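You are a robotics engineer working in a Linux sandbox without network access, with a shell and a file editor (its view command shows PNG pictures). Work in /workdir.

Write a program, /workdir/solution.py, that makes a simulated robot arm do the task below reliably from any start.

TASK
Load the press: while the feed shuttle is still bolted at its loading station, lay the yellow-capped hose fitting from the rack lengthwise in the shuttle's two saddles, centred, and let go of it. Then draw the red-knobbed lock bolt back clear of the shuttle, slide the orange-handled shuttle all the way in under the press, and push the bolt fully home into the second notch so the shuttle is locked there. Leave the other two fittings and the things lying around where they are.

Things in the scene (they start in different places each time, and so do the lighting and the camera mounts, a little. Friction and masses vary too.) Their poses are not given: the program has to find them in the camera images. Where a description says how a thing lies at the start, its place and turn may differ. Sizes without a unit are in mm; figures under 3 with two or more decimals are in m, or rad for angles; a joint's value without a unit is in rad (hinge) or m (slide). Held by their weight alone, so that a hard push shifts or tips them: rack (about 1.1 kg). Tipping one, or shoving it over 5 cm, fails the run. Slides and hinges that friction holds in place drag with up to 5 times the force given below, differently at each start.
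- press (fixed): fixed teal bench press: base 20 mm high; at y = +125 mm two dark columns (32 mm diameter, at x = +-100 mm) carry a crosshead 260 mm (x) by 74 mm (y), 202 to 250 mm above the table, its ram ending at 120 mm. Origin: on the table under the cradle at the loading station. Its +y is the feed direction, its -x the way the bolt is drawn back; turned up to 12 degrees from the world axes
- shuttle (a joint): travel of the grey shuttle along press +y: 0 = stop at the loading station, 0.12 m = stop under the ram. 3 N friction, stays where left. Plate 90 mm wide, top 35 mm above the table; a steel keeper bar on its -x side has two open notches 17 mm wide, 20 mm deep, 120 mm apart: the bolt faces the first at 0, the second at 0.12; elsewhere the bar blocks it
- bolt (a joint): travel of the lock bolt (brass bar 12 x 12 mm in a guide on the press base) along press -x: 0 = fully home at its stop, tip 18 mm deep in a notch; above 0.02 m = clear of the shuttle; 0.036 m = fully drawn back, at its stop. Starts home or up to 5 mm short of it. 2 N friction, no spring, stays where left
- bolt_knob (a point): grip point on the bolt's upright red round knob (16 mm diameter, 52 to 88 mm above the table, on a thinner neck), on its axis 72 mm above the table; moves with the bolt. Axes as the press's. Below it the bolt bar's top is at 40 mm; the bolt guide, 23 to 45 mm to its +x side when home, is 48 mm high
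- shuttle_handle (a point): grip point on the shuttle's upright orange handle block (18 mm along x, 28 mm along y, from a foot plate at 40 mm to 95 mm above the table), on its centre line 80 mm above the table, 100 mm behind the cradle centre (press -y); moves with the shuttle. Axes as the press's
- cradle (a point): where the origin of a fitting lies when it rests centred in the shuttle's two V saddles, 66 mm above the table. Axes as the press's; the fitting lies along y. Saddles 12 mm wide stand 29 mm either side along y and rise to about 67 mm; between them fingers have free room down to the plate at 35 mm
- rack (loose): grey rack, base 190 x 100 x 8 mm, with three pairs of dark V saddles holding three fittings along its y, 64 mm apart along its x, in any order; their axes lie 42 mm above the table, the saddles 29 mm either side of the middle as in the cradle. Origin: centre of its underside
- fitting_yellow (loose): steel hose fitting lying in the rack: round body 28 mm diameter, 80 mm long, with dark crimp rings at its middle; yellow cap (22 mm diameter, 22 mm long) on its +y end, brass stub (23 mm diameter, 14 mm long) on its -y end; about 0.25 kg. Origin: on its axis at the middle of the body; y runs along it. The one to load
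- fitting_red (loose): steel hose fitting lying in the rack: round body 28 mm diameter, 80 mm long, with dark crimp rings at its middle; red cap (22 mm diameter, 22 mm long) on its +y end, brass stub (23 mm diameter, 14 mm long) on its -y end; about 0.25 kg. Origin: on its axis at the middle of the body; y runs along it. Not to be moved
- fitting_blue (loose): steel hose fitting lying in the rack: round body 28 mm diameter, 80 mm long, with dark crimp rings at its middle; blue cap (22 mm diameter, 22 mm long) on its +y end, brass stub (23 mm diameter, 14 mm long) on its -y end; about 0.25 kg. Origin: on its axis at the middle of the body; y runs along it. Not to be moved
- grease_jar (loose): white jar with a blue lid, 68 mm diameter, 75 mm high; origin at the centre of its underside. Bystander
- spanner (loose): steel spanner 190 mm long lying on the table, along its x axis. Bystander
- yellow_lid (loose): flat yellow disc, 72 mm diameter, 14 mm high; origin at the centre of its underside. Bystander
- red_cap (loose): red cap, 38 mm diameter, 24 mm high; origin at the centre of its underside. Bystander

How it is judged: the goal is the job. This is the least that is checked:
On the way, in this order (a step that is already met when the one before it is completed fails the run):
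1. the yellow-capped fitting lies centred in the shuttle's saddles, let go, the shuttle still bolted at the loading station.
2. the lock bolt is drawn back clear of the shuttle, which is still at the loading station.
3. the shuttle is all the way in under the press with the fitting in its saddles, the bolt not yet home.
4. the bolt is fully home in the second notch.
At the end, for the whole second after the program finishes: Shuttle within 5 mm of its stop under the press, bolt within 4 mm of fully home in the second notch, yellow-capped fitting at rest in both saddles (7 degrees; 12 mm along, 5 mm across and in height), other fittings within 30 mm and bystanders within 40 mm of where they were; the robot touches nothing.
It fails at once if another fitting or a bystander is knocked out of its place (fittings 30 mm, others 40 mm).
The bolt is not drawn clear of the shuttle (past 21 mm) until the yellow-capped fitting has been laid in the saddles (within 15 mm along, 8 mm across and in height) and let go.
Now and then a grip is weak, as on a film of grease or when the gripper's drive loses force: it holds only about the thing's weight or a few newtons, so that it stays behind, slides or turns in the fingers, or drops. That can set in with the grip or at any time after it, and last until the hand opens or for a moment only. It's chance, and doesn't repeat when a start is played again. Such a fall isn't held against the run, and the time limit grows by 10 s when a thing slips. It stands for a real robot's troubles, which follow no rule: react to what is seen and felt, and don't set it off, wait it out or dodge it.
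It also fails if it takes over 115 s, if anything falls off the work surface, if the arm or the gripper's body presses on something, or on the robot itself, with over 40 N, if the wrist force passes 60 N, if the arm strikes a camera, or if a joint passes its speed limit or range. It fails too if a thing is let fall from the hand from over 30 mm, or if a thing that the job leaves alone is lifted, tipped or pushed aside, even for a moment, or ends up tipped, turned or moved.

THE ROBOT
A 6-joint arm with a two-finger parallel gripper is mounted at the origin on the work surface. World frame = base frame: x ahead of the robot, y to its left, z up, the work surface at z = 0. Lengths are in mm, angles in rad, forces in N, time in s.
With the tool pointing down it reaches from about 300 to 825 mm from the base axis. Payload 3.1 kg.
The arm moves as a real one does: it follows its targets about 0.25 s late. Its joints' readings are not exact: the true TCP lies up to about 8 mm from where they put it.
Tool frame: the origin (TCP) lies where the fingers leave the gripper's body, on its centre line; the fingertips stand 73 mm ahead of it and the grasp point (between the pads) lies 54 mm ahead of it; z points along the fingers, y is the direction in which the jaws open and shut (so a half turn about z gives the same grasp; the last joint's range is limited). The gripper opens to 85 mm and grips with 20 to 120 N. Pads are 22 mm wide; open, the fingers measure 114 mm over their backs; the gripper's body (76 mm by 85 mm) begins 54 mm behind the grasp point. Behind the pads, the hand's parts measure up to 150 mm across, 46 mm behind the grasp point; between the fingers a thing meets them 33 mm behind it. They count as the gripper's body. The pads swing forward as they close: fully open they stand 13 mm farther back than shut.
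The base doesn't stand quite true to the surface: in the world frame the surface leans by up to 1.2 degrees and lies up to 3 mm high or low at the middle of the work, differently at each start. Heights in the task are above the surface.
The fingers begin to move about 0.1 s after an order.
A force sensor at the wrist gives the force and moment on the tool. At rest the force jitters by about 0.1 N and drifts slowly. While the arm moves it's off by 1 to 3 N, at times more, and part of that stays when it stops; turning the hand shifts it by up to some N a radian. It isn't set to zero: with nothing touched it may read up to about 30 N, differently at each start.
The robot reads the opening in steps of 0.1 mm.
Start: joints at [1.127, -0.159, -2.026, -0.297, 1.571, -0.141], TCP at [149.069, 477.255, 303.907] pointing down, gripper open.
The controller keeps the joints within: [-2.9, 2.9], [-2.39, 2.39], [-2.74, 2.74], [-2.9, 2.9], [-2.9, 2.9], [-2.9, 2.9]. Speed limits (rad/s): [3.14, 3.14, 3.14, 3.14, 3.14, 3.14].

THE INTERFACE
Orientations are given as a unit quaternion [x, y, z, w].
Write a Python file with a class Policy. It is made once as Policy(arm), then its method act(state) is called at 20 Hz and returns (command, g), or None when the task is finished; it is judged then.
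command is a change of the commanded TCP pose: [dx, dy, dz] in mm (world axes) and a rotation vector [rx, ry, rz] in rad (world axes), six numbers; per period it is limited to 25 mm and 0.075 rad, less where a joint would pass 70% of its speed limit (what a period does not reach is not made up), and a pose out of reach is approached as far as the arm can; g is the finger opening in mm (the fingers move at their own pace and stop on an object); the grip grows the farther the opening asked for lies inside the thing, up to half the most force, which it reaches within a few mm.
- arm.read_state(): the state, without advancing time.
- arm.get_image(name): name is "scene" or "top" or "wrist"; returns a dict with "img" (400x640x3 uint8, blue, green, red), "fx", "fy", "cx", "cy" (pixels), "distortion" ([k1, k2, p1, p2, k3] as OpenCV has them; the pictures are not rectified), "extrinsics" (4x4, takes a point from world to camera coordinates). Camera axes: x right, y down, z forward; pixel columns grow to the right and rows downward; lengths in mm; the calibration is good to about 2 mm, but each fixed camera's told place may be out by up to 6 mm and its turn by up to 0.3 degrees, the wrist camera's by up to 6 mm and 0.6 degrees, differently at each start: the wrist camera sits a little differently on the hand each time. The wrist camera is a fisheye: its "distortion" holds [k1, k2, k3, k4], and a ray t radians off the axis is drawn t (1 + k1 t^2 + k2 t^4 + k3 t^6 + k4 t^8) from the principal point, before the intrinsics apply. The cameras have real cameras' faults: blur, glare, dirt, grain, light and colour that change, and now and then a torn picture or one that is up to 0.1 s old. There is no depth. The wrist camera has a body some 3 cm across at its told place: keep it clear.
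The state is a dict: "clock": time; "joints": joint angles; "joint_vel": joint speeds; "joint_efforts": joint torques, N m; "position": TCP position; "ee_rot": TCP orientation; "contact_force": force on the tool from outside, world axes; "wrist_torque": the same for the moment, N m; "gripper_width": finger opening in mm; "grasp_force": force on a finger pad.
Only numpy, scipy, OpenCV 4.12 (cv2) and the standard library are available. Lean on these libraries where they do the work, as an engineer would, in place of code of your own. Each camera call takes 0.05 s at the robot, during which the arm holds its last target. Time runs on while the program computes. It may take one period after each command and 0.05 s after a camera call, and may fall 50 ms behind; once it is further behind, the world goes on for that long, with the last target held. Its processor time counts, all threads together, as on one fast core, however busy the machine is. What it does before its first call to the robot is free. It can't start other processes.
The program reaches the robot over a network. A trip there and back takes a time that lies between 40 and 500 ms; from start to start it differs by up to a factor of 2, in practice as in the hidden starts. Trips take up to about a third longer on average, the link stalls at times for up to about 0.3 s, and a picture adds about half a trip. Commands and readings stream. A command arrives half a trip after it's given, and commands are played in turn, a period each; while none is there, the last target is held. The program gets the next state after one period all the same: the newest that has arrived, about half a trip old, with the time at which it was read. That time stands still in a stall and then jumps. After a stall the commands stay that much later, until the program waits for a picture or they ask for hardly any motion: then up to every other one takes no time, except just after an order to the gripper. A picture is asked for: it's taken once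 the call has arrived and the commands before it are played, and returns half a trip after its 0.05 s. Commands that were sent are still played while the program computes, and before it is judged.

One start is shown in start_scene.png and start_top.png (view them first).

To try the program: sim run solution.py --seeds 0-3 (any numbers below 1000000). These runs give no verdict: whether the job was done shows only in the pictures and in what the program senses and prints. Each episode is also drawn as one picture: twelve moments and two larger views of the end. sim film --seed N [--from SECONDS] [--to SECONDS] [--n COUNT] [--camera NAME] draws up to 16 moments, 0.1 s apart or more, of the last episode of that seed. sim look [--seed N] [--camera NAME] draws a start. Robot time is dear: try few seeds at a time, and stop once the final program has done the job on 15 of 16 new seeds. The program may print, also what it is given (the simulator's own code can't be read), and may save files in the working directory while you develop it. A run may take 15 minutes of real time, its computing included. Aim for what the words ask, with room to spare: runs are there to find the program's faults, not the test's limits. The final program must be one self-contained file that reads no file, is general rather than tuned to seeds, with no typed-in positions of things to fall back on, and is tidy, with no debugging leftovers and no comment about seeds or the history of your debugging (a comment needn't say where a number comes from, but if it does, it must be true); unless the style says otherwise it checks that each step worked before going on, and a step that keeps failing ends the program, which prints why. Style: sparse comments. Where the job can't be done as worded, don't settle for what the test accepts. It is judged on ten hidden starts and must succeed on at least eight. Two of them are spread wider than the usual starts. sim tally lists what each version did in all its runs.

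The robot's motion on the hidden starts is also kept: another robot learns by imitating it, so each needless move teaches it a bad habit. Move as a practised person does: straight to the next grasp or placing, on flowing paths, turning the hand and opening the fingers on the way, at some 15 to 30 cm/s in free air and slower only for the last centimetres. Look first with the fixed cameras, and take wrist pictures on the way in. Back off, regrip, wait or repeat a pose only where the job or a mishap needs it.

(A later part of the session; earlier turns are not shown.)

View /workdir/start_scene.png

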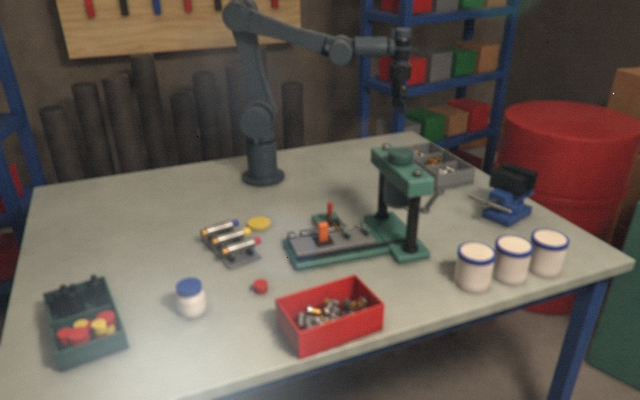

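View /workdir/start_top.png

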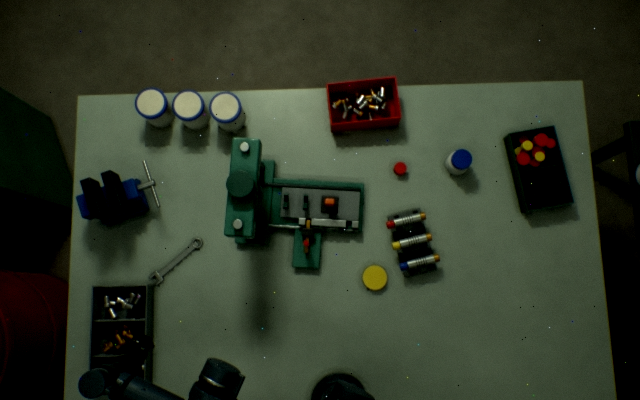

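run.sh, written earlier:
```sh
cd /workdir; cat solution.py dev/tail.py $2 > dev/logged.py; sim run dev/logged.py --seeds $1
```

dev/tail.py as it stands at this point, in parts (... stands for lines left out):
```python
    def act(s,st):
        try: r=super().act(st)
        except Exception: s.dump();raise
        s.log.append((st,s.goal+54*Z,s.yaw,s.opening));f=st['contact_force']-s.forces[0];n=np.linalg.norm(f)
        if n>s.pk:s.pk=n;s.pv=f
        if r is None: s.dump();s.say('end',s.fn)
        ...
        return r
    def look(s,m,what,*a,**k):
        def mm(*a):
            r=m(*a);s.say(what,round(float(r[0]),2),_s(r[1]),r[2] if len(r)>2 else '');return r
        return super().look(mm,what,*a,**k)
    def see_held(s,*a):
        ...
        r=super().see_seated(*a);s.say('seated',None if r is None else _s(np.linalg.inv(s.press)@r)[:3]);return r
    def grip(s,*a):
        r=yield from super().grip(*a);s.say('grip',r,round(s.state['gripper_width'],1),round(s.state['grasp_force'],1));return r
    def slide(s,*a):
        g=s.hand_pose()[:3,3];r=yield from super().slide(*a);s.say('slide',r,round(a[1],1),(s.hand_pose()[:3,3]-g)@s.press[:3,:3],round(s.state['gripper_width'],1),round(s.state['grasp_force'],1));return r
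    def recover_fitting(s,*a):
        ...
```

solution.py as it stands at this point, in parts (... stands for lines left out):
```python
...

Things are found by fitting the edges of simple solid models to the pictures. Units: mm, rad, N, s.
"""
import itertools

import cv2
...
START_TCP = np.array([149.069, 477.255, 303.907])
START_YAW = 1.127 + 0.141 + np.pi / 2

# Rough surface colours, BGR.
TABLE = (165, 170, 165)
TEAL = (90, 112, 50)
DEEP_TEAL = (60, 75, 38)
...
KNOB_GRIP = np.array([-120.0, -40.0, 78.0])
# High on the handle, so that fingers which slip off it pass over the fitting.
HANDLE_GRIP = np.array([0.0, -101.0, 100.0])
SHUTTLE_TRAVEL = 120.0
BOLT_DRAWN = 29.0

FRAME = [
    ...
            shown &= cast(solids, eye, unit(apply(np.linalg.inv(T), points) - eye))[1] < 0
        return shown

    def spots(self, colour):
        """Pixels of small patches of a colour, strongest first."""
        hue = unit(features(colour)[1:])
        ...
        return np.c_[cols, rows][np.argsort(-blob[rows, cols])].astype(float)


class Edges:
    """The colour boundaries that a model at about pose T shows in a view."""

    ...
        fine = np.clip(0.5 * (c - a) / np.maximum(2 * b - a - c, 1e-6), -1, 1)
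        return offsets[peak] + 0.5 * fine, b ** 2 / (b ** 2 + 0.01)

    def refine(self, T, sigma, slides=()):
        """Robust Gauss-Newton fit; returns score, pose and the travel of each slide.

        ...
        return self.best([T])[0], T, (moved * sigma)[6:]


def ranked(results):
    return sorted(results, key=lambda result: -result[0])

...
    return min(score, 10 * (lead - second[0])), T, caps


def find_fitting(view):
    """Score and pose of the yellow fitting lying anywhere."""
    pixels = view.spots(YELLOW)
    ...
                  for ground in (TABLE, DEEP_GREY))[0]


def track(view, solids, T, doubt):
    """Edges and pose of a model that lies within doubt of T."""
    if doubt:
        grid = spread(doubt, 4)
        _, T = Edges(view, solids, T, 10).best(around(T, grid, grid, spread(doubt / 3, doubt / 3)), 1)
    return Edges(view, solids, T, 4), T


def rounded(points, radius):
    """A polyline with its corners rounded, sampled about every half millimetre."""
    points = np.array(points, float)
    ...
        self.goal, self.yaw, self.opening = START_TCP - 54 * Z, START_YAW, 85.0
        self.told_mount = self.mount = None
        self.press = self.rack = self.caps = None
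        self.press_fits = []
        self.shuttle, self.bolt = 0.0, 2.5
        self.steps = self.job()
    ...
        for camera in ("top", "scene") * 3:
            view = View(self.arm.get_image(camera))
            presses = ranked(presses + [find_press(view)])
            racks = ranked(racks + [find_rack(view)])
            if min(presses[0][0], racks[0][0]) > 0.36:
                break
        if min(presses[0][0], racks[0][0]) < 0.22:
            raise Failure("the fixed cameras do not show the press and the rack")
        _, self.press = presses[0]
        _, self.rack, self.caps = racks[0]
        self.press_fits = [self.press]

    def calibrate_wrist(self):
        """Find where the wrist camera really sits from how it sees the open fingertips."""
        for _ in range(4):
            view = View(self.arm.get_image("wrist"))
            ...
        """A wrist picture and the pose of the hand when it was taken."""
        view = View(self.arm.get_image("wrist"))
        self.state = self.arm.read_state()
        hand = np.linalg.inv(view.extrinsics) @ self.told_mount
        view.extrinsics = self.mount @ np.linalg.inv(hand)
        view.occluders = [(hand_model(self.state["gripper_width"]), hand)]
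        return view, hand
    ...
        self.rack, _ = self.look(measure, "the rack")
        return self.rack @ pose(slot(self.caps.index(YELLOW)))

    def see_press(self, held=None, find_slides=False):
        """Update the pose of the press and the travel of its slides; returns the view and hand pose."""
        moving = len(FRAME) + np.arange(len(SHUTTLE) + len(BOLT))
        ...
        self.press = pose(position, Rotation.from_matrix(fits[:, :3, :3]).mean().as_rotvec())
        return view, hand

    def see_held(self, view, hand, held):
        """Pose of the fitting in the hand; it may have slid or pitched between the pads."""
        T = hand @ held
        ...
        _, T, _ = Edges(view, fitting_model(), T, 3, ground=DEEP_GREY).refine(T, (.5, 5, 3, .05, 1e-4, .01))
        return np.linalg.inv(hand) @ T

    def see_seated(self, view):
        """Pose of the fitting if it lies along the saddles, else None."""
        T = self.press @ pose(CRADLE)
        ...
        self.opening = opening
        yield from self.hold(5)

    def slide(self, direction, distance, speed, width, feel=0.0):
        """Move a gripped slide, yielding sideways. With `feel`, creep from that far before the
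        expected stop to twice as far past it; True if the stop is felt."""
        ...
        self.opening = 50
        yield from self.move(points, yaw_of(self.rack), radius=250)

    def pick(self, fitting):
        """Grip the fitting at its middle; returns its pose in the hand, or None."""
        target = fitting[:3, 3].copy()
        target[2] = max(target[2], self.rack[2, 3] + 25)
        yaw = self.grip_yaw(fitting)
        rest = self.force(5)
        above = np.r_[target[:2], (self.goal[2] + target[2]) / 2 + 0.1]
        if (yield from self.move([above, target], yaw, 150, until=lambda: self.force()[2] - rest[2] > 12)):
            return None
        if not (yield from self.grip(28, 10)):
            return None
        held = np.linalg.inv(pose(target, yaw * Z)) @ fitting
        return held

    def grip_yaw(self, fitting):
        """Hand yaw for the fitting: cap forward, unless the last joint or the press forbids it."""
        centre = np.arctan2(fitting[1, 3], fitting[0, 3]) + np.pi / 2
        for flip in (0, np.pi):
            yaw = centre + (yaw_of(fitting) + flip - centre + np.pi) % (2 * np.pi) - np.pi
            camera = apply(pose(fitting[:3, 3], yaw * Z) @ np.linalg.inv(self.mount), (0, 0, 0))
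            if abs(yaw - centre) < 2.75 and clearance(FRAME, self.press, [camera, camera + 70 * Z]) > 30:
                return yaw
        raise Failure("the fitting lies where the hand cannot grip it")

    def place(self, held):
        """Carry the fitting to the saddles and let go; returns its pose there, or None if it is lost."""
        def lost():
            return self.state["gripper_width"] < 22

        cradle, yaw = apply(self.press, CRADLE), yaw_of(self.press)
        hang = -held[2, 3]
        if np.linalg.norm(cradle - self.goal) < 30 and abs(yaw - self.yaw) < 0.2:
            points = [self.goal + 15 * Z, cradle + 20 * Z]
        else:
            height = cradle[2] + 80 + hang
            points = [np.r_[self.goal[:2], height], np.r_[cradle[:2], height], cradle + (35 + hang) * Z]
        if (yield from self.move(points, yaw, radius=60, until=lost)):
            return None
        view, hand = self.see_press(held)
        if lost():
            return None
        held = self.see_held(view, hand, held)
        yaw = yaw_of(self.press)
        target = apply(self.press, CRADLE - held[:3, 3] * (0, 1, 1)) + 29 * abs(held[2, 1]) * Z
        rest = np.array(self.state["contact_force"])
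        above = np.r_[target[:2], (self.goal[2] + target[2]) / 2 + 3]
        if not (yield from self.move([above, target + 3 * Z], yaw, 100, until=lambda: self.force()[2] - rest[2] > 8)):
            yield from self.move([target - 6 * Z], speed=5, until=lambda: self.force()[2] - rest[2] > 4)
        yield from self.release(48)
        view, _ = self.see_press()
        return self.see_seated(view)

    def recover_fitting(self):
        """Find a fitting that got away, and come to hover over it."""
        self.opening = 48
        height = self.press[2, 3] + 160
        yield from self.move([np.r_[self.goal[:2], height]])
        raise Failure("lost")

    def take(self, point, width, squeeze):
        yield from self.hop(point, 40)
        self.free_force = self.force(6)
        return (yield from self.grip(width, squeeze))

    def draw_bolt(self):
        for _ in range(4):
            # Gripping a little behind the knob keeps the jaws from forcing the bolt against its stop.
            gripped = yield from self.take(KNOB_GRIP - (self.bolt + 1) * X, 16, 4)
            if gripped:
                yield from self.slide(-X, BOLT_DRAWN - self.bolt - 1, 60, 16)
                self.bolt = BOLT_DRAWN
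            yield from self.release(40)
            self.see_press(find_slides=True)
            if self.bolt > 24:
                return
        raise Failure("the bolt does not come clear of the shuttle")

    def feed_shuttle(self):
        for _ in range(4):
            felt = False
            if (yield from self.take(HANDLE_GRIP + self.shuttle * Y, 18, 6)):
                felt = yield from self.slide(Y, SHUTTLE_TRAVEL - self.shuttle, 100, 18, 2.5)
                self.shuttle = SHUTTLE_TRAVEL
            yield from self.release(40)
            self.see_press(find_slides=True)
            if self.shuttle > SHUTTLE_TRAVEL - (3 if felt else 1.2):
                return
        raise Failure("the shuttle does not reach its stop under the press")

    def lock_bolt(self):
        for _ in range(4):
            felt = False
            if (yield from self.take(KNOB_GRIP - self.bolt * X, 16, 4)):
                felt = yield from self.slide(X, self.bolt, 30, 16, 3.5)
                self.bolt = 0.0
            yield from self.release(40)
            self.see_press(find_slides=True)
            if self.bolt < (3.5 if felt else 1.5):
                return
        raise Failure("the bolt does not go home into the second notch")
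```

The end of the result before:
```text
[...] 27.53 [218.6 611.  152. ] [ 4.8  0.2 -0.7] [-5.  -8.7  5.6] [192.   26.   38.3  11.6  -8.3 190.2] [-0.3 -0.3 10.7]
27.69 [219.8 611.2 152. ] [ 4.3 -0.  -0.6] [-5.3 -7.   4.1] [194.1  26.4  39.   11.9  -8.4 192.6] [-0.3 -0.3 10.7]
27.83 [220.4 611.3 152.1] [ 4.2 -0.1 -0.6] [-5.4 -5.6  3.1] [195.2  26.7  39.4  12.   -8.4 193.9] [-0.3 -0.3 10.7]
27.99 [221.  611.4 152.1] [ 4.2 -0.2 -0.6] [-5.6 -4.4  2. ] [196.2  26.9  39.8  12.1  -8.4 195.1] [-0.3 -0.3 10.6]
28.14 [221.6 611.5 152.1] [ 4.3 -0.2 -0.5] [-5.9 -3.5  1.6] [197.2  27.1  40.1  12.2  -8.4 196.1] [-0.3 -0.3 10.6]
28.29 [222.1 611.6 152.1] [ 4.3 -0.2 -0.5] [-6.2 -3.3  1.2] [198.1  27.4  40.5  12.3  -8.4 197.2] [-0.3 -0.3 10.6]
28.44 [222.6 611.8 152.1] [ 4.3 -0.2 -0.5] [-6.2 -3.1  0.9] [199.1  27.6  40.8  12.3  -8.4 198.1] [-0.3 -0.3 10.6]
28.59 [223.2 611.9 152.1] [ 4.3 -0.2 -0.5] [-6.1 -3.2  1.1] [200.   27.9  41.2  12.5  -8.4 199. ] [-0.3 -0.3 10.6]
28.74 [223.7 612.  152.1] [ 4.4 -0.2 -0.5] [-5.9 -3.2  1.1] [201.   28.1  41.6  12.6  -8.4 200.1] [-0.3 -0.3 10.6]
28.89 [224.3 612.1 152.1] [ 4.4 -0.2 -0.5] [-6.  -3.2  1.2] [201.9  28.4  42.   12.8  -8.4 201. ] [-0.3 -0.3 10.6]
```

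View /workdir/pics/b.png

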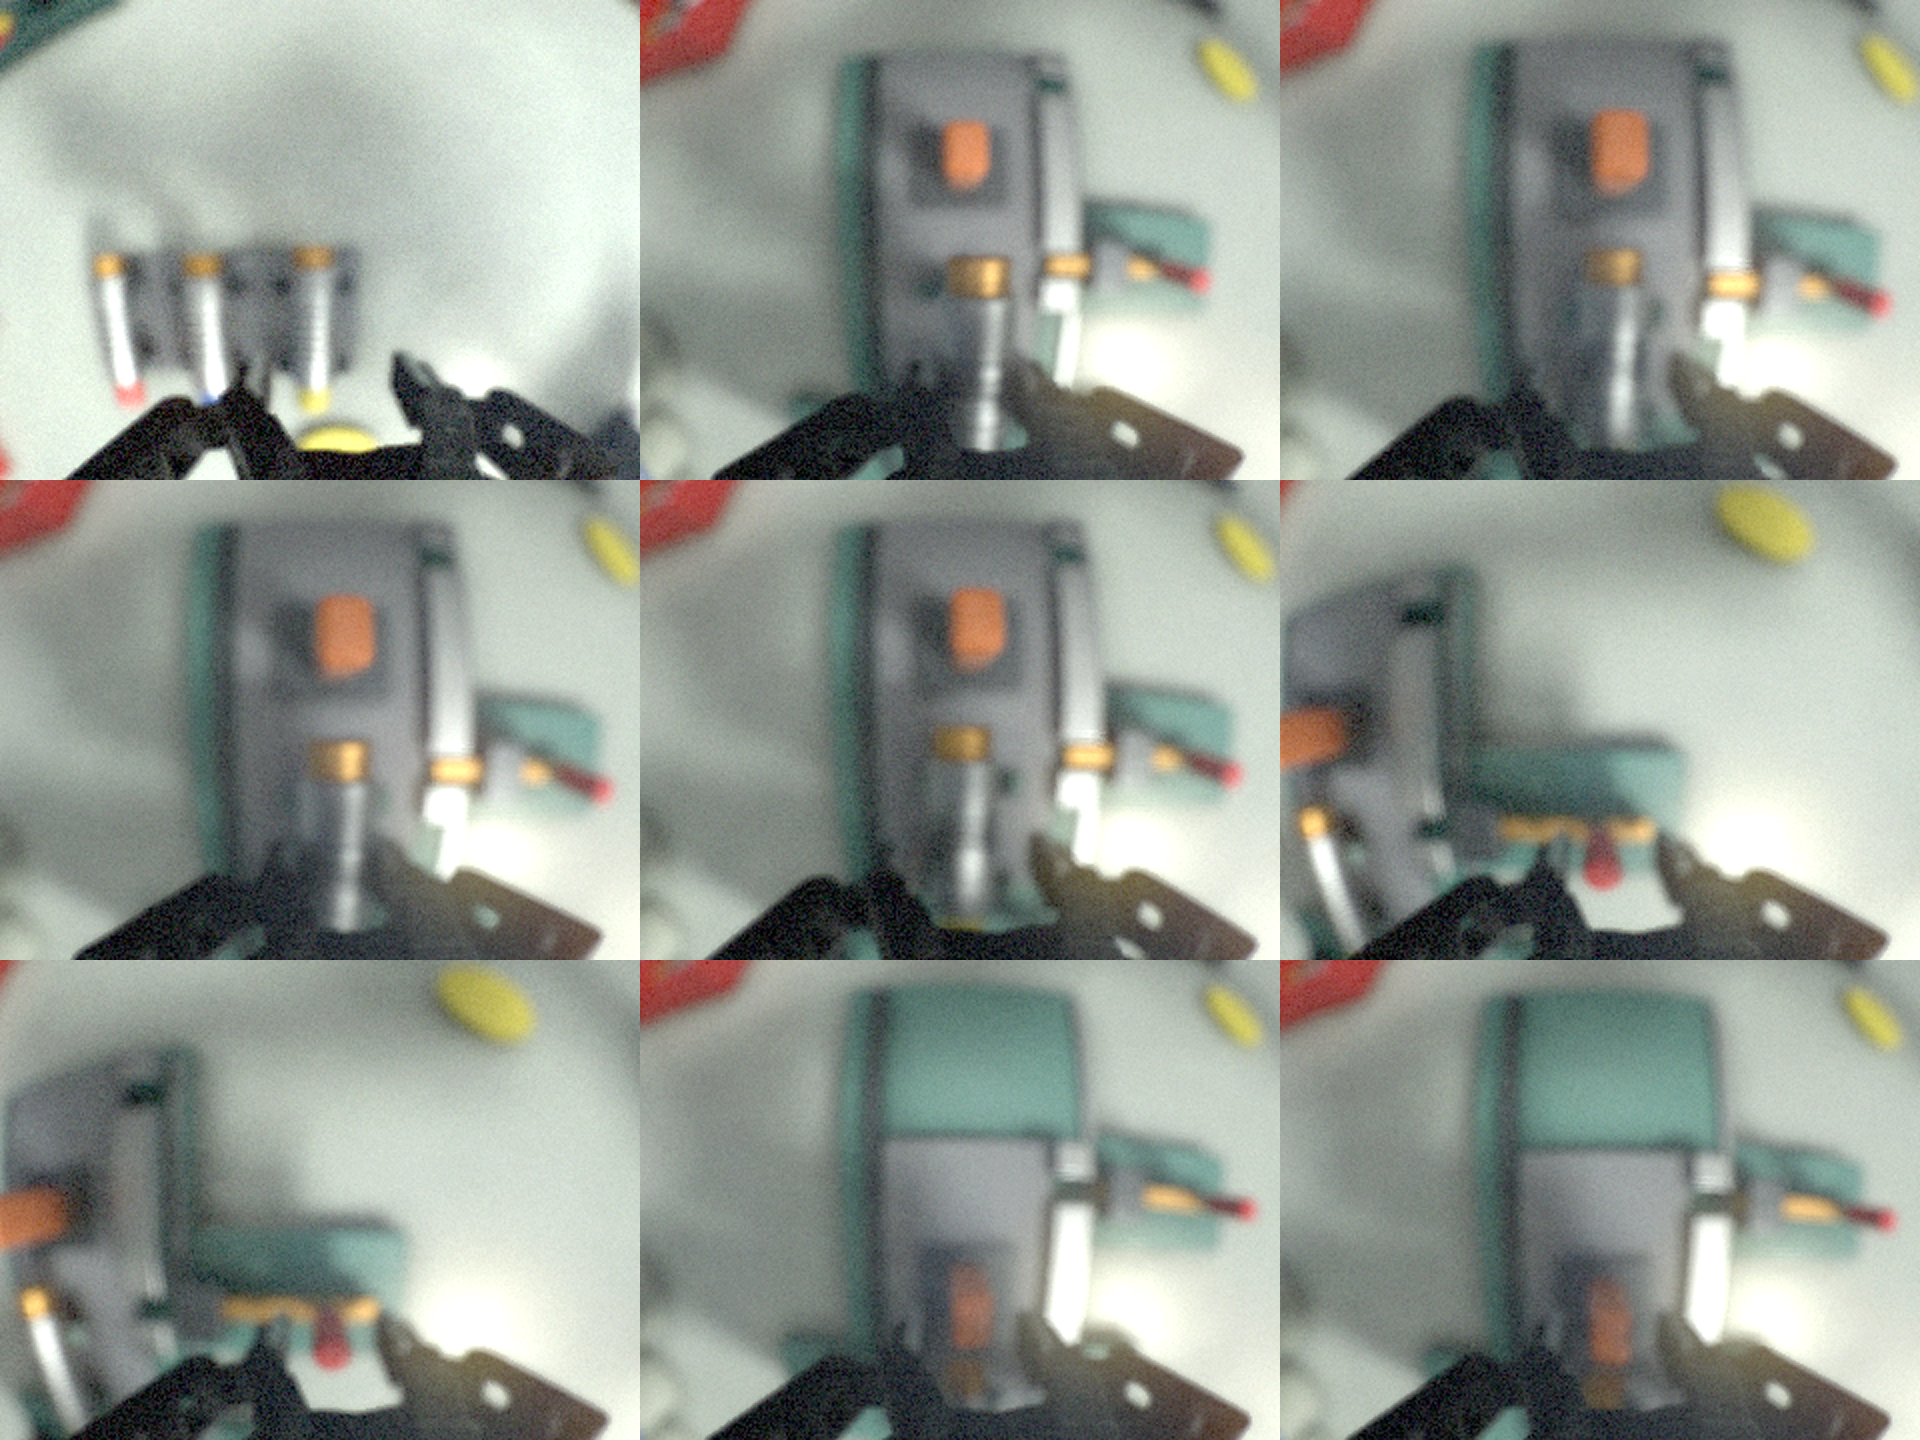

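```bash
cd /workdir; cat > dev/ed.py <<'E'
s=open('/workdir/solution.py').read()
def rep(a,b):
    global s
    assert s.count(a)==1,(s.count(a),a);s=s.replace(a,b)
def sec(a,b,new):
    global s
    i=s.index(a);j=s.index(b,i) if b else len(s);s=s[:i]+new+s[j:]
def save():open('/workdir/solution.py','w').write(s)
E
cd dev; python3 - <<'E'
from ed import *
sec('    def spots(self','class Edges','''    @functools.cached_property
    def chroma(self):
        return self.features[..., 1:] - np.median(self.features[60:260:4, 160:480:4, 1:], (0, 1))

    def likeness(self, colour):
        hue = unit(features(colour)[1:])
        return np.maximum(self.chroma @ hue - 1.2 * np.abs(self.chroma @ np.float32([-hue[1], hue[0]])), 0)

    def spots(self, colour):
        """Pixels of small patches of a colour, strongest first."""
        match, size = self.likeness(colour), 4 if self.fisheye else 2
        blob = blur(match, size) - blur(match, 3 * size)
        rows, cols = np.nonzero((blob == cv2.dilate(blob, np.ones((13, 13)))) & (blob > 0.01))
        return np.c_[cols, rows][np.argsort(-blob[rows, cols])].astype(float)

    def patch(self, colour, points):
        """Pixels of the strongest patch of a colour that covers one of the points, or None."""
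        match = blur(self.likeness(colour), 1)
        seeds = np.clip(self.project(points).round().astype(int), 0, np.array(match.shape[::-1]) - 1)
        col, row = seeds[match[seeds[:, 1], seeds[:, 0]].argmax()]
        level = match[row, col]
        if level < 0.1:
            return None
        for _ in range(2):
            labels = cv2.connectedComponents(np.uint8(match > 0.5 * level))[1]
            inside = labels == labels[row, col]
            level = min(np.median(match[inside]), match[row, col])
        return np.argwhere(inside)[:, ::-1]


''')
rep('import itertools','import functools\nimport itertools')
sec('    def refine(self','def ranked','''    def refine(self, T, sigma, sliding=()):
        """Robust Gauss-Newton fit; returns score, pose and how far the sliding solids moved along y.

        sigma is the prior spread of x, y, z, rx, ry, rz in the model's axes.
        """
        if len(self.points) < 8:
            return 0.0, T, 0.0
        sigma, moved = np.r_[sigma, 5.0], np.zeros(7)
        slide = np.outer(np.isin(self.owner, sliding), Y)
        for span in (4, 3, 2, 2):
            p = self.points
            motions = np.stack([p * 0 + a for a in (X, Y, Z)] + [np.cross(a, p) for a in (X, Y, Z)] + [slide])
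            pixels = self.view.project(apply(T, p))
            flow = 1e3 * (self.view.project(apply(T, p + 1e-3 * motions)) - pixels)
            J = (flow * self.normals).sum(2).T * sigma
            offset, weight = self.match(pixels, span)
            step = np.zeros(7)
            for scale in (span, span / 1.5, span / 2):
                w = weight / (1 + ((offset - J @ step) / scale) ** 2) ** 2
                step = np.linalg.solve(J.T * w @ J + np.eye(7), J.T @ (w * offset) - moved)
            moved += step
            step *= sigma
            T = T @ pose(step[:3], step[3:6])
            self.points = p + step[6] * slide
        return self.best([T])[0], T, moved[6] * sigma[6]


''')
sec('def find_fitting','def track','')
sec('    def see_press','    # Moving','''    def see_press(self, held=None, shuttle_moved=False):
        """Update the pose of the press and the shuttle's travel; returns the view and hand pose."""
        def measure(view, hand):
            travel, sliding = self.shuttle, ()
            if shuttle_moved:
                travel, sliding = self.find_shuttle(view), len(FRAME) + np.arange(len(SHUTTLE))
            fitting = self.press @ pose(CRADLE + travel * Y) if held is None else hand @ held
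            view.occluders.append(([cylinder(1, (0, 0), 17, (-60, 68), DARK)], fitting))
            doubt = 24 if len(self.press_fits) == 1 else 4
            edges, T = track(view, press_model(travel, self.bolt), self.press, doubt)
            score, T, slid = edges.refine(T, (doubt, doubt, doubt / 3, .004, .004, .006), sliding)
            view.occluders.pop()
            return score, T, travel + slid, view, hand

        T, self.shuttle, view, hand = self.look(measure, "the press")
        self.press_fits.append(T)
        fits = np.array(self.press_fits)
        position = np.average(fits[1:, :3, 3], 0, 2.0 ** np.arange(len(fits) - 1))
        self.press = pose(position, Rotation.from_matrix(fits[:, :3, :3]).mean().as_rotvec())
        return view, hand

    def find_shuttle(self, view):
        found = []
        for travel in (20, 60, 100):
            T = self.press @ pose(travel * Y)
            edges = Edges(view, SHUTTLE, T, 8, shifted(FRAME, -travel * Y))
            found.append(edges.best(around(T, ys=spread(22, 2)), 1))
        return (np.linalg.inv(self.press) @ ranked(found)[0][1])[1, 3]

    def see_bolt(self):
        def measure(view, _):
            travels = np.arange(-6, 42, 0.25)
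            knobs = apply(self.press, KNOB_GRIP - 4 * Z - np.outer(travels, X))
            patch = view.patch(RED, knobs)
            if patch is None:
                return 0.0, None
            miss = np.abs(view.project(knobs) - patch.mean(0))
            best = miss[:, 0].argmin()
            return 1 - miss[best].sum() / 12, travels[best]

        self.bolt, = self.look(measure, "the bolt's knob")

    def see_stub(self, view, fitting):
        """Pixel centre and width of the brass stub of a fitting at about this pose, or None."""
        patch = view.patch(BRASS, around(fitting @ pose(STUB), spread(6, 3), spread(15, 3))[:, :3, 3])
        if patch is None:
            return None
        rows = [np.ptp(patch[patch[:, 1] == row, 0]) + 1 for row in np.unique(patch[:, 1])]
        return patch.mean(0), np.mean(np.sort(rows)[len(rows) // 2:])

    def see_seated(self, view):
        """Pose of the fitting if it lies along the saddles, else None."""
        T = self.press @ pose(CRADLE)
        stub = self.see_stub(view, T)
        if stub is None:
            return None
        across, along, _ = apply(np.linalg.inv(T), view.at_height(stub[0][None], T[2, 3] + STUB[2])[0]) - STUB
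        return T @ pose(along * Y) if abs(across) < 4.5 else None

    def see_loose_fitting(self, view, near=None):
        """Score and pose of the yellow fitting lying anywhere."""
        pixels = view.spots(YELLOW)[:30]
        for decoy in self.decoys:
            size = 20 * view.focal[0] / np.linalg.norm(decoy - view.eye)
            pixels = pixels[np.linalg.norm(pixels - view.project(decoy), axis=1) > size]
        found = [(0.0, None)]
        for pixel in pixels[:8]:
            spots = [p for z in (14, 28, 42, 54, 66) for p in reachable(view.at_height(pixel[None], self.table + z))
                     if z == 14 or any(clearance(*model, [p]) < 60 for model in self.models())]
            spots = [p for p in spots if near is None or np.linalg.norm(p - near) < 130]
            found += [search(view, fitting_model(), 51 * Y, spots, spread(np.pi, np.pi / 36), 4, ground)
                      for ground in (TABLE, DEEP_GREY)]
        return ranked(found)[0]

    def see_fitting_below(self, fitting):
        def measure(view, _):
            _, T = self.see_loose_fitting(view, fitting[:3, 3])
            if T is None:
                return 0.0, None
            resting = self.floor(around(T, spread(10, 10), spread(50, 10))[:, :3, 3]) > self.table
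            sigma = (5, 5, 5, .1, 1e-4, .1) if resting else (5, 5, 1, .003, 1e-4, .1)
            return ranked(Edges(view, fitting_model(), T, 2.5, ground=ground).refine(T, sigma)
                          for ground in (TABLE, DEEP_GREY))[0][:2]

        return self.look(measure, "the fitting")[0]

    @property
    def table(self):
        return (self.press[2, 3] + self.rack[2, 3]) / 2

    def models(self):
        others = [None if cap == YELLOW else cap for cap in self.caps]
        return (press_model(self.shuttle, self.bolt), self.press), (rack_model(others), self.rack)

    def floor(self, points):
        """Height of the highest known surface at the points' places."""
        tops = [self.table]
        for solids, T in self.models():
            p = apply(np.linalg.inv(T), points)[:, :2]
            tops += [T[2, 3] + high[2] for (low, high), _, _ in solids if ((p > low[:2]) & (p < high[:2])).all(1).any()]
        return max(tops)

''')
rep('SHUTTLE_TRAVEL = 120.0','STUB = np.array([0.0, -47.0, 7.0])\nSHUTTLE_TRAVEL = 120.0')
rep('BOLT_DRAWN = 29.0','BOLT_DRAWN = 31.0')
rep('''            racks = ranked(racks + [find_rack(view)])
''','''            racks = ranked(racks + [find_rack(view)])
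            if camera == "top":
                yellow = view.at_height(view.spots(YELLOW)[:14], 35)
''')
rep('''        self.press_fits = [self.press]
''','''        self.press_fits = [self.press]
        cap = apply(self.rack, slot(self.caps.index(YELLOW)) + 51 * Y)
        self.decoys = [p for p in yellow if np.linalg.norm(p - cap) > 30]
''')
rep('self.press_fits = []','self.press_fits, self.decoys = [], []')
rep('''        hand = np.linalg.inv(view.extrinsics) @ self.told_mount
''','''        self.forces = [np.array(self.state["contact_force"])]
        hand = np.linalg.inv(view.extrinsics) @ self.told_mount
''')
sec('def track','def rounded','''def track(view, solids, T, doubt):
    """Edges and pose of a model that lies within doubt of T."""
    grid = spread(doubt, 4)
    _, T = Edges(view, solids, T, 10).best(around(T, grid, grid, spread(doubt / 3, doubt / 3)), 1)
    return Edges(view, solids, T, 4), T


''')
sec('    def slide(self','    # The job','''    def slide(self, direction, distance, speed, to_stop):
        """Move the gripped slide; with `to_stop`, feel for its stop. True if a stop is felt.

        The arm is stiff along its reach and soft about its base. So it follows the line that the
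        slide really takes, and the drag is met by turning the target ahead about the base.
        """
        direction = self.press[:3, :3] @ direction
        start, yaw, width = self.hand_pose()[:3, 3], self.yaw, self.state["gripper_width"]
        plan = timed(rounded([0 * X, max(distance - to_stop, 0.5) * X], 0), (0, 0), speed, 200)[:, 0]
        along, lead, give, drags, trail, felt = 0.0, 0.0, np.zeros(3), [], [], False
        for i in range(len(plan) + (70 if to_stop else 4)):
            force, moved = self.force() - self.free_force, self.hand_pose()[:3, 3] - start
            drag, gone, late = -force @ direction, moved @ direction, max(i - len(plan), 0) * PERIOD
            trail.append((self.state["clock"], gone))
            if 2 < gone < distance - 3:
                drags.append(drag)
            usual = np.clip(np.median(drags[-25:]), 2, 17) if len(drags) > 2 else 8
            stalled = late > 0.5 and gone - np.interp(self.state["clock"] - 0.25, *zip(*trail)) < 0.3
            felt = drag > 32 or (stalled and drag > usual + 3 and (len(drags) > 2 or late > 2))
            if felt or gone > distance + 6 or self.state["gripper_width"] < width - 2:
                break
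            along = plan[i] if i < len(plan) else max(along, to_stop * (gone + 1.5 + min(late, 1.5)))
            aside = force + drag * direction
            give += 0.05 * PERIOD * (aside - np.clip(aside, -3, 3))
            goal = start + along * direction + np.clip(moved - gone * direction + give, -5, 5)
            torque = np.cross(goal, direction)[2] * (max(usual - 3.5, 1) + 4 * late * to_stop)
            lead += np.clip(BASE_GIVE * torque - lead, -0.002, 0.002)
            yield self.command(apply(pose(0 * Z, lead * Z), goal), yaw + lead)
        if to_stop:
            for row in np.linspace(np.r_[self.goal, self.yaw], np.r_[self.hand_pose()[:3, 3], yaw], 5)[1:]:
                yield self.command(row[:3], row[3])
        return felt

''')
rep('\n# Rough surface','BASE_GIVE = 4.7e-6  # rad per N mm about the base axis\n\n# Rough surface')
sec('    def pick(self','    def grip_yaw','''    def pick(self, fitting):
        """Grip the fitting; returns its pose in the hand, or None."""
        yaw = self.grip_yaw(fitting)
        target, self.opening = self.grip_place(fitting)
        tight = target[2] > fitting[2, 3] + 1
        yield from self.lower(target, yaw, 6 if tight else 0)
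        if not (yield from self.grip(28, 10)):
            return None
        return np.linalg.inv(pose(self.goal, yaw * Z)) @ fitting

    def lower(self, target, yaw, creep):
        """Come down on a point, creeping the last stretch; stops on contact and returns True."""
        def touches():
            return self.force()[2] - rest[2] > (4 if self.goal[2] < target[2] + creep else 9)

        rest, near = self.force(5), target + creep * Z
        above = np.r_[near[:2], max((self.goal[2] + near[2]) / 2, near[2] + 0.1)]
        touched = yield from self.move([above, near], yaw, 150, until=touches)
        if creep and not touched:
            touched = yield from self.move([target], speed=4, until=touches)
        if touched:
            yield self.command(np.r_[self.goal[:2], min(self.hand_pose()[2, 3], self.goal[2] + 20)], self.yaw)
        return touched

    def grip_place(self, fitting):
        """Grasp point and opening, as near the middle as leaves the fingers room."""
        for along, opening in itertools.product((0, -10, 10, -20, 20, -30, 30), (50, 38)):
            T = fitting @ pose(along * Y)
            sides = np.outer((-1, 1), (14, opening / 2, opening / 2 + 11)).ravel()
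            height = max(T[2, 3], self.floor(around(T, sides, spread(12, 6))[:, :3, 3]) + 23)
            if height < T[2, 3] + 14:
                return np.r_[T[:2, 3], height], opening
        raise Failure("the fitting lies where the fingers have no room")

''')
sec('    def place(self',None,'''    def place(self, held):
        """Carry the fitting to the saddles and let go; returns its pose there, or None if it is lost."""
        def lost():
            grips.append(self.state["grasp_force"])
            return self.state["gripper_width"] < 22

        grips = []
        view, hand = self.wrist_view()
        before = self.see_stub(view, hand @ held)
        cradle, yaw = apply(self.press, CRADLE), yaw_of(self.press)
        hang = 54 * abs(held[2, 1]) - held[2, 3]
        if np.linalg.norm((cradle - self.goal)[:2]) < 30 and abs(yaw - self.yaw) < 0.2:
            points = [self.goal + 12 * Z, cradle + (15 + hang) * Z]
        else:
            height = cradle[2] + 75 + hang
            points = [np.r_[self.goal[:2], height], np.r_[cradle[:2], height], cradle + (30 + hang) * Z]
        if (yield from self.move(points, yaw, radius=60, until=lost)):
            return None
        view, hand = self.see_press(held)
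        if lost():
            return None
        after = self.see_stub(view, hand @ held)
        steady = (before and after and np.linalg.norm(after[0] - before[0]) < 3
                  and abs(after[1] / before[1] - 1) < 0.08 and min(grips) > max(grips) / 2)
        margin = 29 * abs(held[2, 1]) + (2.5 if steady else 16)
        target = apply(self.press, CRADLE - held[:3, 3] * (0, 1, 1))
        yield from self.lower(target - 6 * Z, yaw_of(self.press), 6 + margin)
        yield from self.release(48)
        view, _ = self.see_press()
        return self.see_seated(view)

    def recover_fitting(self):
        """Find a fitting that got away, and come to hover over it."""
        self.opening = 50
        height = self.table + 150
        yield from self.move([np.r_[self.goal[:2], height]])
        for _ in range(3):
            views = self.wrist_view()[0], View(self.arm.get_image("top")), View(self.arm.get_image("scene"))
            score, fitting = ranked(self.see_loose_fitting(view) for view in views)[0]
            if score > 0.3:
                yield from self.move([np.r_[fitting[:2, 3], height]], self.grip_yaw(fitting))
                yield from self.hold(4)
                return self.see_fitting_below(fitting)
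        raise Failure("the fitting is not to be seen")

    def take(self, point, width):
        yield from self.hop(point, 40)
        self.free_force = self.force(6)
        return (yield from self.grip(width, 6))

    def draw_bolt(self):
        for _ in range(4):
            # Gripping a little behind the knob keeps the jaws from forcing the bolt against its stop.
            travel = max(self.bolt, 3)
            if (yield from self.take(KNOB_GRIP - travel * X, 16)):
                yield from self.slide(-X, BOLT_DRAWN - travel, 60, to_stop=False)
            yield from self.release(40)
            self.see_bolt()
            if self.bolt > 24:
                return
        raise Failure("the bolt does not come clear of the shuttle")

    def feed_shuttle(self):
        for _ in range(4):
            felt = False
            if (yield from self.take(HANDLE_GRIP + self.shuttle * Y, 18)):
                felt = yield from self.slide(Y, SHUTTLE_TRAVEL - self.shuttle, 90, to_stop=True)
            yield from self.release(40)
            self.see_press(shuttle_moved=True)
            if self.shuttle > SHUTTLE_TRAVEL - (3 if felt else 1):
                return
        raise Failure("the shuttle does not reach its stop under the press")

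    def lock_bolt(self):
        for _ in range(4):
            felt = False
            if (yield from self.take(KNOB_GRIP - self.bolt * X, 16)):
                felt = yield from self.slide(X, self.bolt, 30, to_stop=True)
            yield from self.release(40)
            self.see_bolt()
            if self.bolt < (3.5 if felt else 1.5):
                return
        raise Failure("the bolt does not go home into the second notch")
''')
save()
t=open('tail.py').read()
a=t.index('    def see_held');b=t.index('    def see_seated')
t=t[:a]+'''    def see_stub(s,v,T):
        r=super().see_stub(v,T);s.say('stub',r and (r[0]-v.project(apply(T,STUB)),round(float(r[1]),1)));return r
    def lower(s,t,*a):
        r=yield from super().lower(t,*a);s.say('lower',r,round(a[1],1),s.hand_pose()[:3,3]-t);return r
    def see_loose_fitting(s,*a):
        r=super().see_loose_fitting(*a);s.say('loose',round(float(r[0]),2),None if r[1] is None else _s(r[1]));return r
'''+t[b:]
t=t.replace("_s(r[1]),r[2] if len(r)>2 else ''","_s(r[1]) if np.ndim(r[1])==2 else r[1],np.round(r[2],1) if len(r)>2 else ''").replace("s.forces[0]","s.log[0][0]['contact_force']").replace("def slide(s,*a)","def slide(s,*a,**k)").replace("slide(*a)","slide(*a,**k)")
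open('tail.py','w').write(t)
E
cd ..; bash dev/run.sh 0-3
```

```text
seed 0: ran (32.77 s, 0.43 s of it while the program computed)
  peaks (forces smoothed over 0.04 s; joint_speed as a share of its limit): {'wrist_N': 32.16, 'joint_speed': 0.24}
  printed:
      5.1 F[ 0.6 -5.4 -0.8] the rack 0.41 [ 444.8 -213.5   -2.3   -0.1    0.     6.1] 0.0
      5.9 F[ 0.4 -3.3  1.3] lower False 0 [-0.2 -1.6 35.4]
      6.8 F[-6.2  0.8  7.5] grip True 26.3 59.0
      7.2 F[-6.2  0.8  7.5] stub (array([-0.4, -2.5]), 29.3)
     10.1 F[-0.1 -5.4 -4. ] the press 0.43 [567.2 152.    1.7   0.    0.2  -3.6] 0.0
     10.1 F[-0.1 -5.4 -4. ] stub (array([-1.3, -2.4]), 28.9)
     11.9 F[-4.8 -3.3  2.9] lower True 8.5 [0.2 0.1 6.5]
     12.6 F[-14.2  -4.8  12.1] the press 0.4 [567.  152.2   0.9   0.1   0.2  -3.5] 0.0
     12.6 F[-14.2  -4.8  12.1] stub (array([-1.6, -2.4]), 29.7)
     12.6 F[-14.2  -4.8  12.1] seated [ 0.  -1.8 66. ]
     15.2 F[-15.8  -5.   14. ] grip True 14.4 59.1
     16.1 F[ 8.3 -0.4  5.3] slide False 28.0 [-14.3  -0.2  -0.1] 14.4 59.0
     16.8 F[8.1 1.2 4.3] the bolt's knob 0.99 26.75 
     19.3 F[-6.7 -2.4  9.8] grip True 16.5 59.1
     22.5 F[-18.4 -11.   13.3] slide True 120.0 [ -1.2 120.    1.4] 16.4 59.5
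     23.2 F[  5.3 -27.   -1.9] the press 0.47 [566.8 152.    0.7   0.2   0.1  -3.2] 119.9
     25.9 F[  4.8 -26.9  -1.6] grip True 14.5 59.2
     29.6 F[-18.2   8.1  17.3] slide True 26.8 [26.3 -0.1 -0. ] 14.5 60.5
     30.4 F[-22.7   7.8  20.8] the bolt's knob 0.94 -0.25 
     31.2 F[-22.5   7.6  21. ] end data/r_571_147.pkl
seed 1: ran (33.06 s, 0.4 s of it while the program computed)
  peaks (forces smoothed over 0.04 s; joint_speed as a share of its limit): {'wrist_N': 31.45, 'joint_speed': 0.25}
  printed:
      5.0 F[-2.5  1.4 -3.8] the rack 0.43 [ 444.7 -229.7   -1.3   -0.1   -0.    -1.6] 0.0
      5.8 F[-0.8  2.8 -0.2] lower False 0 [-0.1  0.9 36.5]
      6.7 F[-3.4  2.8  4.9] grip True 26.4 58.6
      7.2 F[-3.4  2.8  4.9] stub (array([ 1.3, -2.7]), 27.8)
     10.5 F[-3.9  3.5  6.9] the press 0.41 [569.9 212.4  -1.8   0.2   0.3  10.6] 0.0
     10.5 F[-3.9  3.5  6.9] stub (array([ 0.3, -2.3]), 28.5)
     13.0 F[-3.1 -0.2  3.2] lower True 8.5 [ 0.5 -0.   3.7]
     13.8 F[-10.1  -1.9  11.2] the press 0.38 [569.3 213.4  -2.5   0.2   0.6  10.5] 0.0
     13.8 F[-10.1  -1.9  11.2] stub (array([-0.9, -3.9]), 26.4)
     13.8 F[-10.1  -1.9  11.2] seated [ 0.  -2.9 66. ]
     16.4 F[-12.3  -2.4  13.1] grip True 14.5 59.2
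     17.2 F[ 3.4  1.6 10.2] slide False 28.0 [-13.7  -0.1   0. ] 14.5 59.6
     18.0 F[3.2 1.5 9.5] the bolt's knob 0.97 28.0 
     20.5 F[ 20.6   2.3 -12.8] grip True 16.4 60.2
     23.2 F[  3.8 -14.6  -2.7] slide True 120.0 [ -0.8 120.   -0.3] 16.4 60.7
     23.9 F[  0.5 -21.    1.2] the press 0.45 [569.5 213.   -1.8   0.5   0.3  10.8] 118.4
     26.5 F[  0.4 -21.    1.1] grip True 14.5 59.5
     30.0 F[-17.1   1.2  18.5] slide True 28.0 [28.2  0.  -0.4] 14.5 60.8
     30.7 F[-22.6   0.1  23. ] the bolt's knob 0.98 -0.75 
     31.5 F[-22.6   0.   23. ] end data/r_570_215.pkl
seed 2: ran (48.36 s, 0.93 s of it while the program computed)
  peaks (forces smoothed over 0.04 s; joint_speed as a share of its limit): {'wrist_N': 50.45, 'joint_speed': 0.26}
  printed:
      6.1 F[-3.4  1.   1. ] the rack 0.3 [ 481.8 -433.3   -9.6   -0.     0.    -8.2] 0.0
      6.6 F[-3.4  1.   1. ] the rack 0.27 [ 483.1 -433.8   -9.2   -0.1    0.2   -7.9] 0.0
      7.1 F[-3.4  1.   1. ] the rack 0.29 [ 482.5 -433.4   -9.9   -0.     0.1   -7.9] 0.0
      8.0 F[-1.7 -1.7 -0.7] lower False 0 [-1.7 -2.5 34.4]
      8.8 F[ 1.5 -1.6 -0.8] grip True 26.3 58.7
      9.3 F[ 1.5 -1.6 -0.8] stub (array([-0.3, -0.3]), 28.1)
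     12.6 F[-0.9  2.2  5.9] the press 0.34 [601.9 -13.6  -1.4   0.1  -0.2   0.3] 0.0
     12.6 F[-0.9  2.2  5.9] stub None
     18.3 F[-0.3  0.3 -3.3] lower True 22.0 [0.8 0.  4.9]
     19.0 F[-4.3  0.9  9.3] the press 0.37 [602.1 -13.2  -2.9   0.1  -0.1   0.4] 0.0
     19.0 F[-4.3  0.9  9.3] stub (array([-2.2, -0.9]), 26.4)
     19.0 F[-4.3  0.9  9.3] seated [ 0.  -0.7 66. ]
     21.7 F[-5.1  0.9 10.3] grip True 14.4 58.8
     22.6 F[ 3.1  2.6 10. ] slide False 28.0 [-14.7  -0.1  -0.1] 14.4 59.0
     23.3 F[2.6 2.7 8.7] the bolt's knob 0.24 17.75 
     23.7 F[2.6 2.7 8.7] the bolt's knob 0.3 19.0 
     24.1 F[2.6 2.7 8.7] the bolt's knob 0.32 19.75 
     26.4 F[1.7 2.9 7.6] grip True 14.4 59.1
     27.0 F[ 1.9 -1.5  6.2] slide False 11.2 [-0.1  0.  -0.1] 14.4 59.6
     27.7 F[ 2.6 -1.7  8.7] the bolt's knob 0.2 17.0 
     28.1 F[ 2.6 -1.7  8.7] the bolt's knob 0.21 17.25 
     28.6 F[ 2.6 -1.7  8.7] the bolt's knob 0.25 19.25 
     31.0 F[ 2.8 -1.8  7.6] grip True 14.4 59.2
     31.6 F[-3.1 -0.3  5.4] slide False 11.8 [-0.3  0.  -0.1] 14.4 59.5
     32.2 F[ 2.7 -1.7  9.2] the bolt's knob 0.39 25.25 
     34.8 F[ 2.4 -2.2  8.6] grip True 16.2 60.5
     38.4 F[-42.   -3.6  28.6] slide True 120.0 [ -0.6 119.6   1.5] 16.2 59.7
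     39.2 F[ 17.7 -17.9 -14. ] the press 0.39 [601.8 -12.   -4.7   0.3  -0.2   0.8] 118.6
     41.7 F[ 18.  -18.6 -14.2] grip True 14.4 59.3
     45.3 F[-15.7   4.1  17.5] slide True 25.2 [26.  -0.1 -0.1] 14.5 61.1
     46.0 F[-20.    5.3  21. ] the bolt's knob 0.45 -2.0 
     46.8 F[-19.9   5.4  21. ] end data/r_608_-19.pkl
seed 3: ran (32.08 s, 0.39 s of it while the program computed)
  peaks (forces smoothed over 0.04 s; joint_speed as a share of its limit): {'wrist_N': 29.46, 'joint_speed': 0.26}
  printed:
      5.1 F[ 2.1  1.2 -2.4] the rack 0.47 [ 531.3 -233.3   -7.4   -0.1    0.   -10.3] 0.0
      6.1 F[-4.2 -7.9  0.1] lower False 0 [-0.7 -3.1 39.8]
      7.0 F[-3.   1.6  3.1] grip True 26.3 58.8
      7.5 F[-3.   1.6  3.1] stub (array([-0.8, -4.3]), 29.5)
     10.6 F[-4.9  1.7  5.7] the press 0.47 [645.1 150.7  -1.3  -0.2  -0.2   2.3] 0.0
     10.6 F[-4.9  1.7  5.7] stub (array([-1.3, -4.6]), 30.1)
     12.6 F[-5.7 -1.6  2.3] lower True 8.5 [0.1 0.  6.2]
     13.4 F[-13.6  -2.5   9.5] the press 0.45 [645.2 151.3  -1.9  -0.1  -0.1   2.2] 0.0
     13.4 F[-13.6  -2.5   9.5] stub (array([-1.6, -5.2]), 31.0)
     13.4 F[-13.6  -2.5   9.5] seated [ 0.  -3.8 66. ]
     16.0 F[-15.1  -2.7  10.6] grip True 14.4 59.1
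     16.9 F[ 2.6 -0.6  9.4] slide False 28.0 [-11.9  -0.1  -0.3] 14.4 59.6
     17.6 F[2.6 0.4 8. ] the bolt's knob 0.97 28.5 
     20.1 F[2.6 0.4 6.9] grip True 16.5 59.7
     22.9 F[  4.8 -16.2  -5.2] slide True 120.0 [ -0.7 120.    1.1] 16.5 58.8
     23.7 F[  1.7 -22.8  -2.2] the press 0.52 [645.2 151.9  -2.2   0.   -0.2   2.3] 118.6
     26.2 F[  1.5 -22.6  -2. ] grip True 14.4 59.0
     29.0 F[-11.3  -2.3  14.2] slide True 28.5 [27.4  0.1  0.3] 14.4 60.6
     29.7 F[-20.5  -3.8  21.1] the bolt's knob 0.96 1.25 
     30.5 F[-20.5  -3.7  21.2] end data/r_647_143.pkl
seed 0 drawn, picture: /workdir/pics/film_24_0.png
seed 1 drawn, picture: /workdir/pics/film_24_1.png
seed 2 drawn, picture: /workdir/pics/film_24_2.png
seed 3 drawn, picture: /workdir/pics/film_24_3.png
4 run
```

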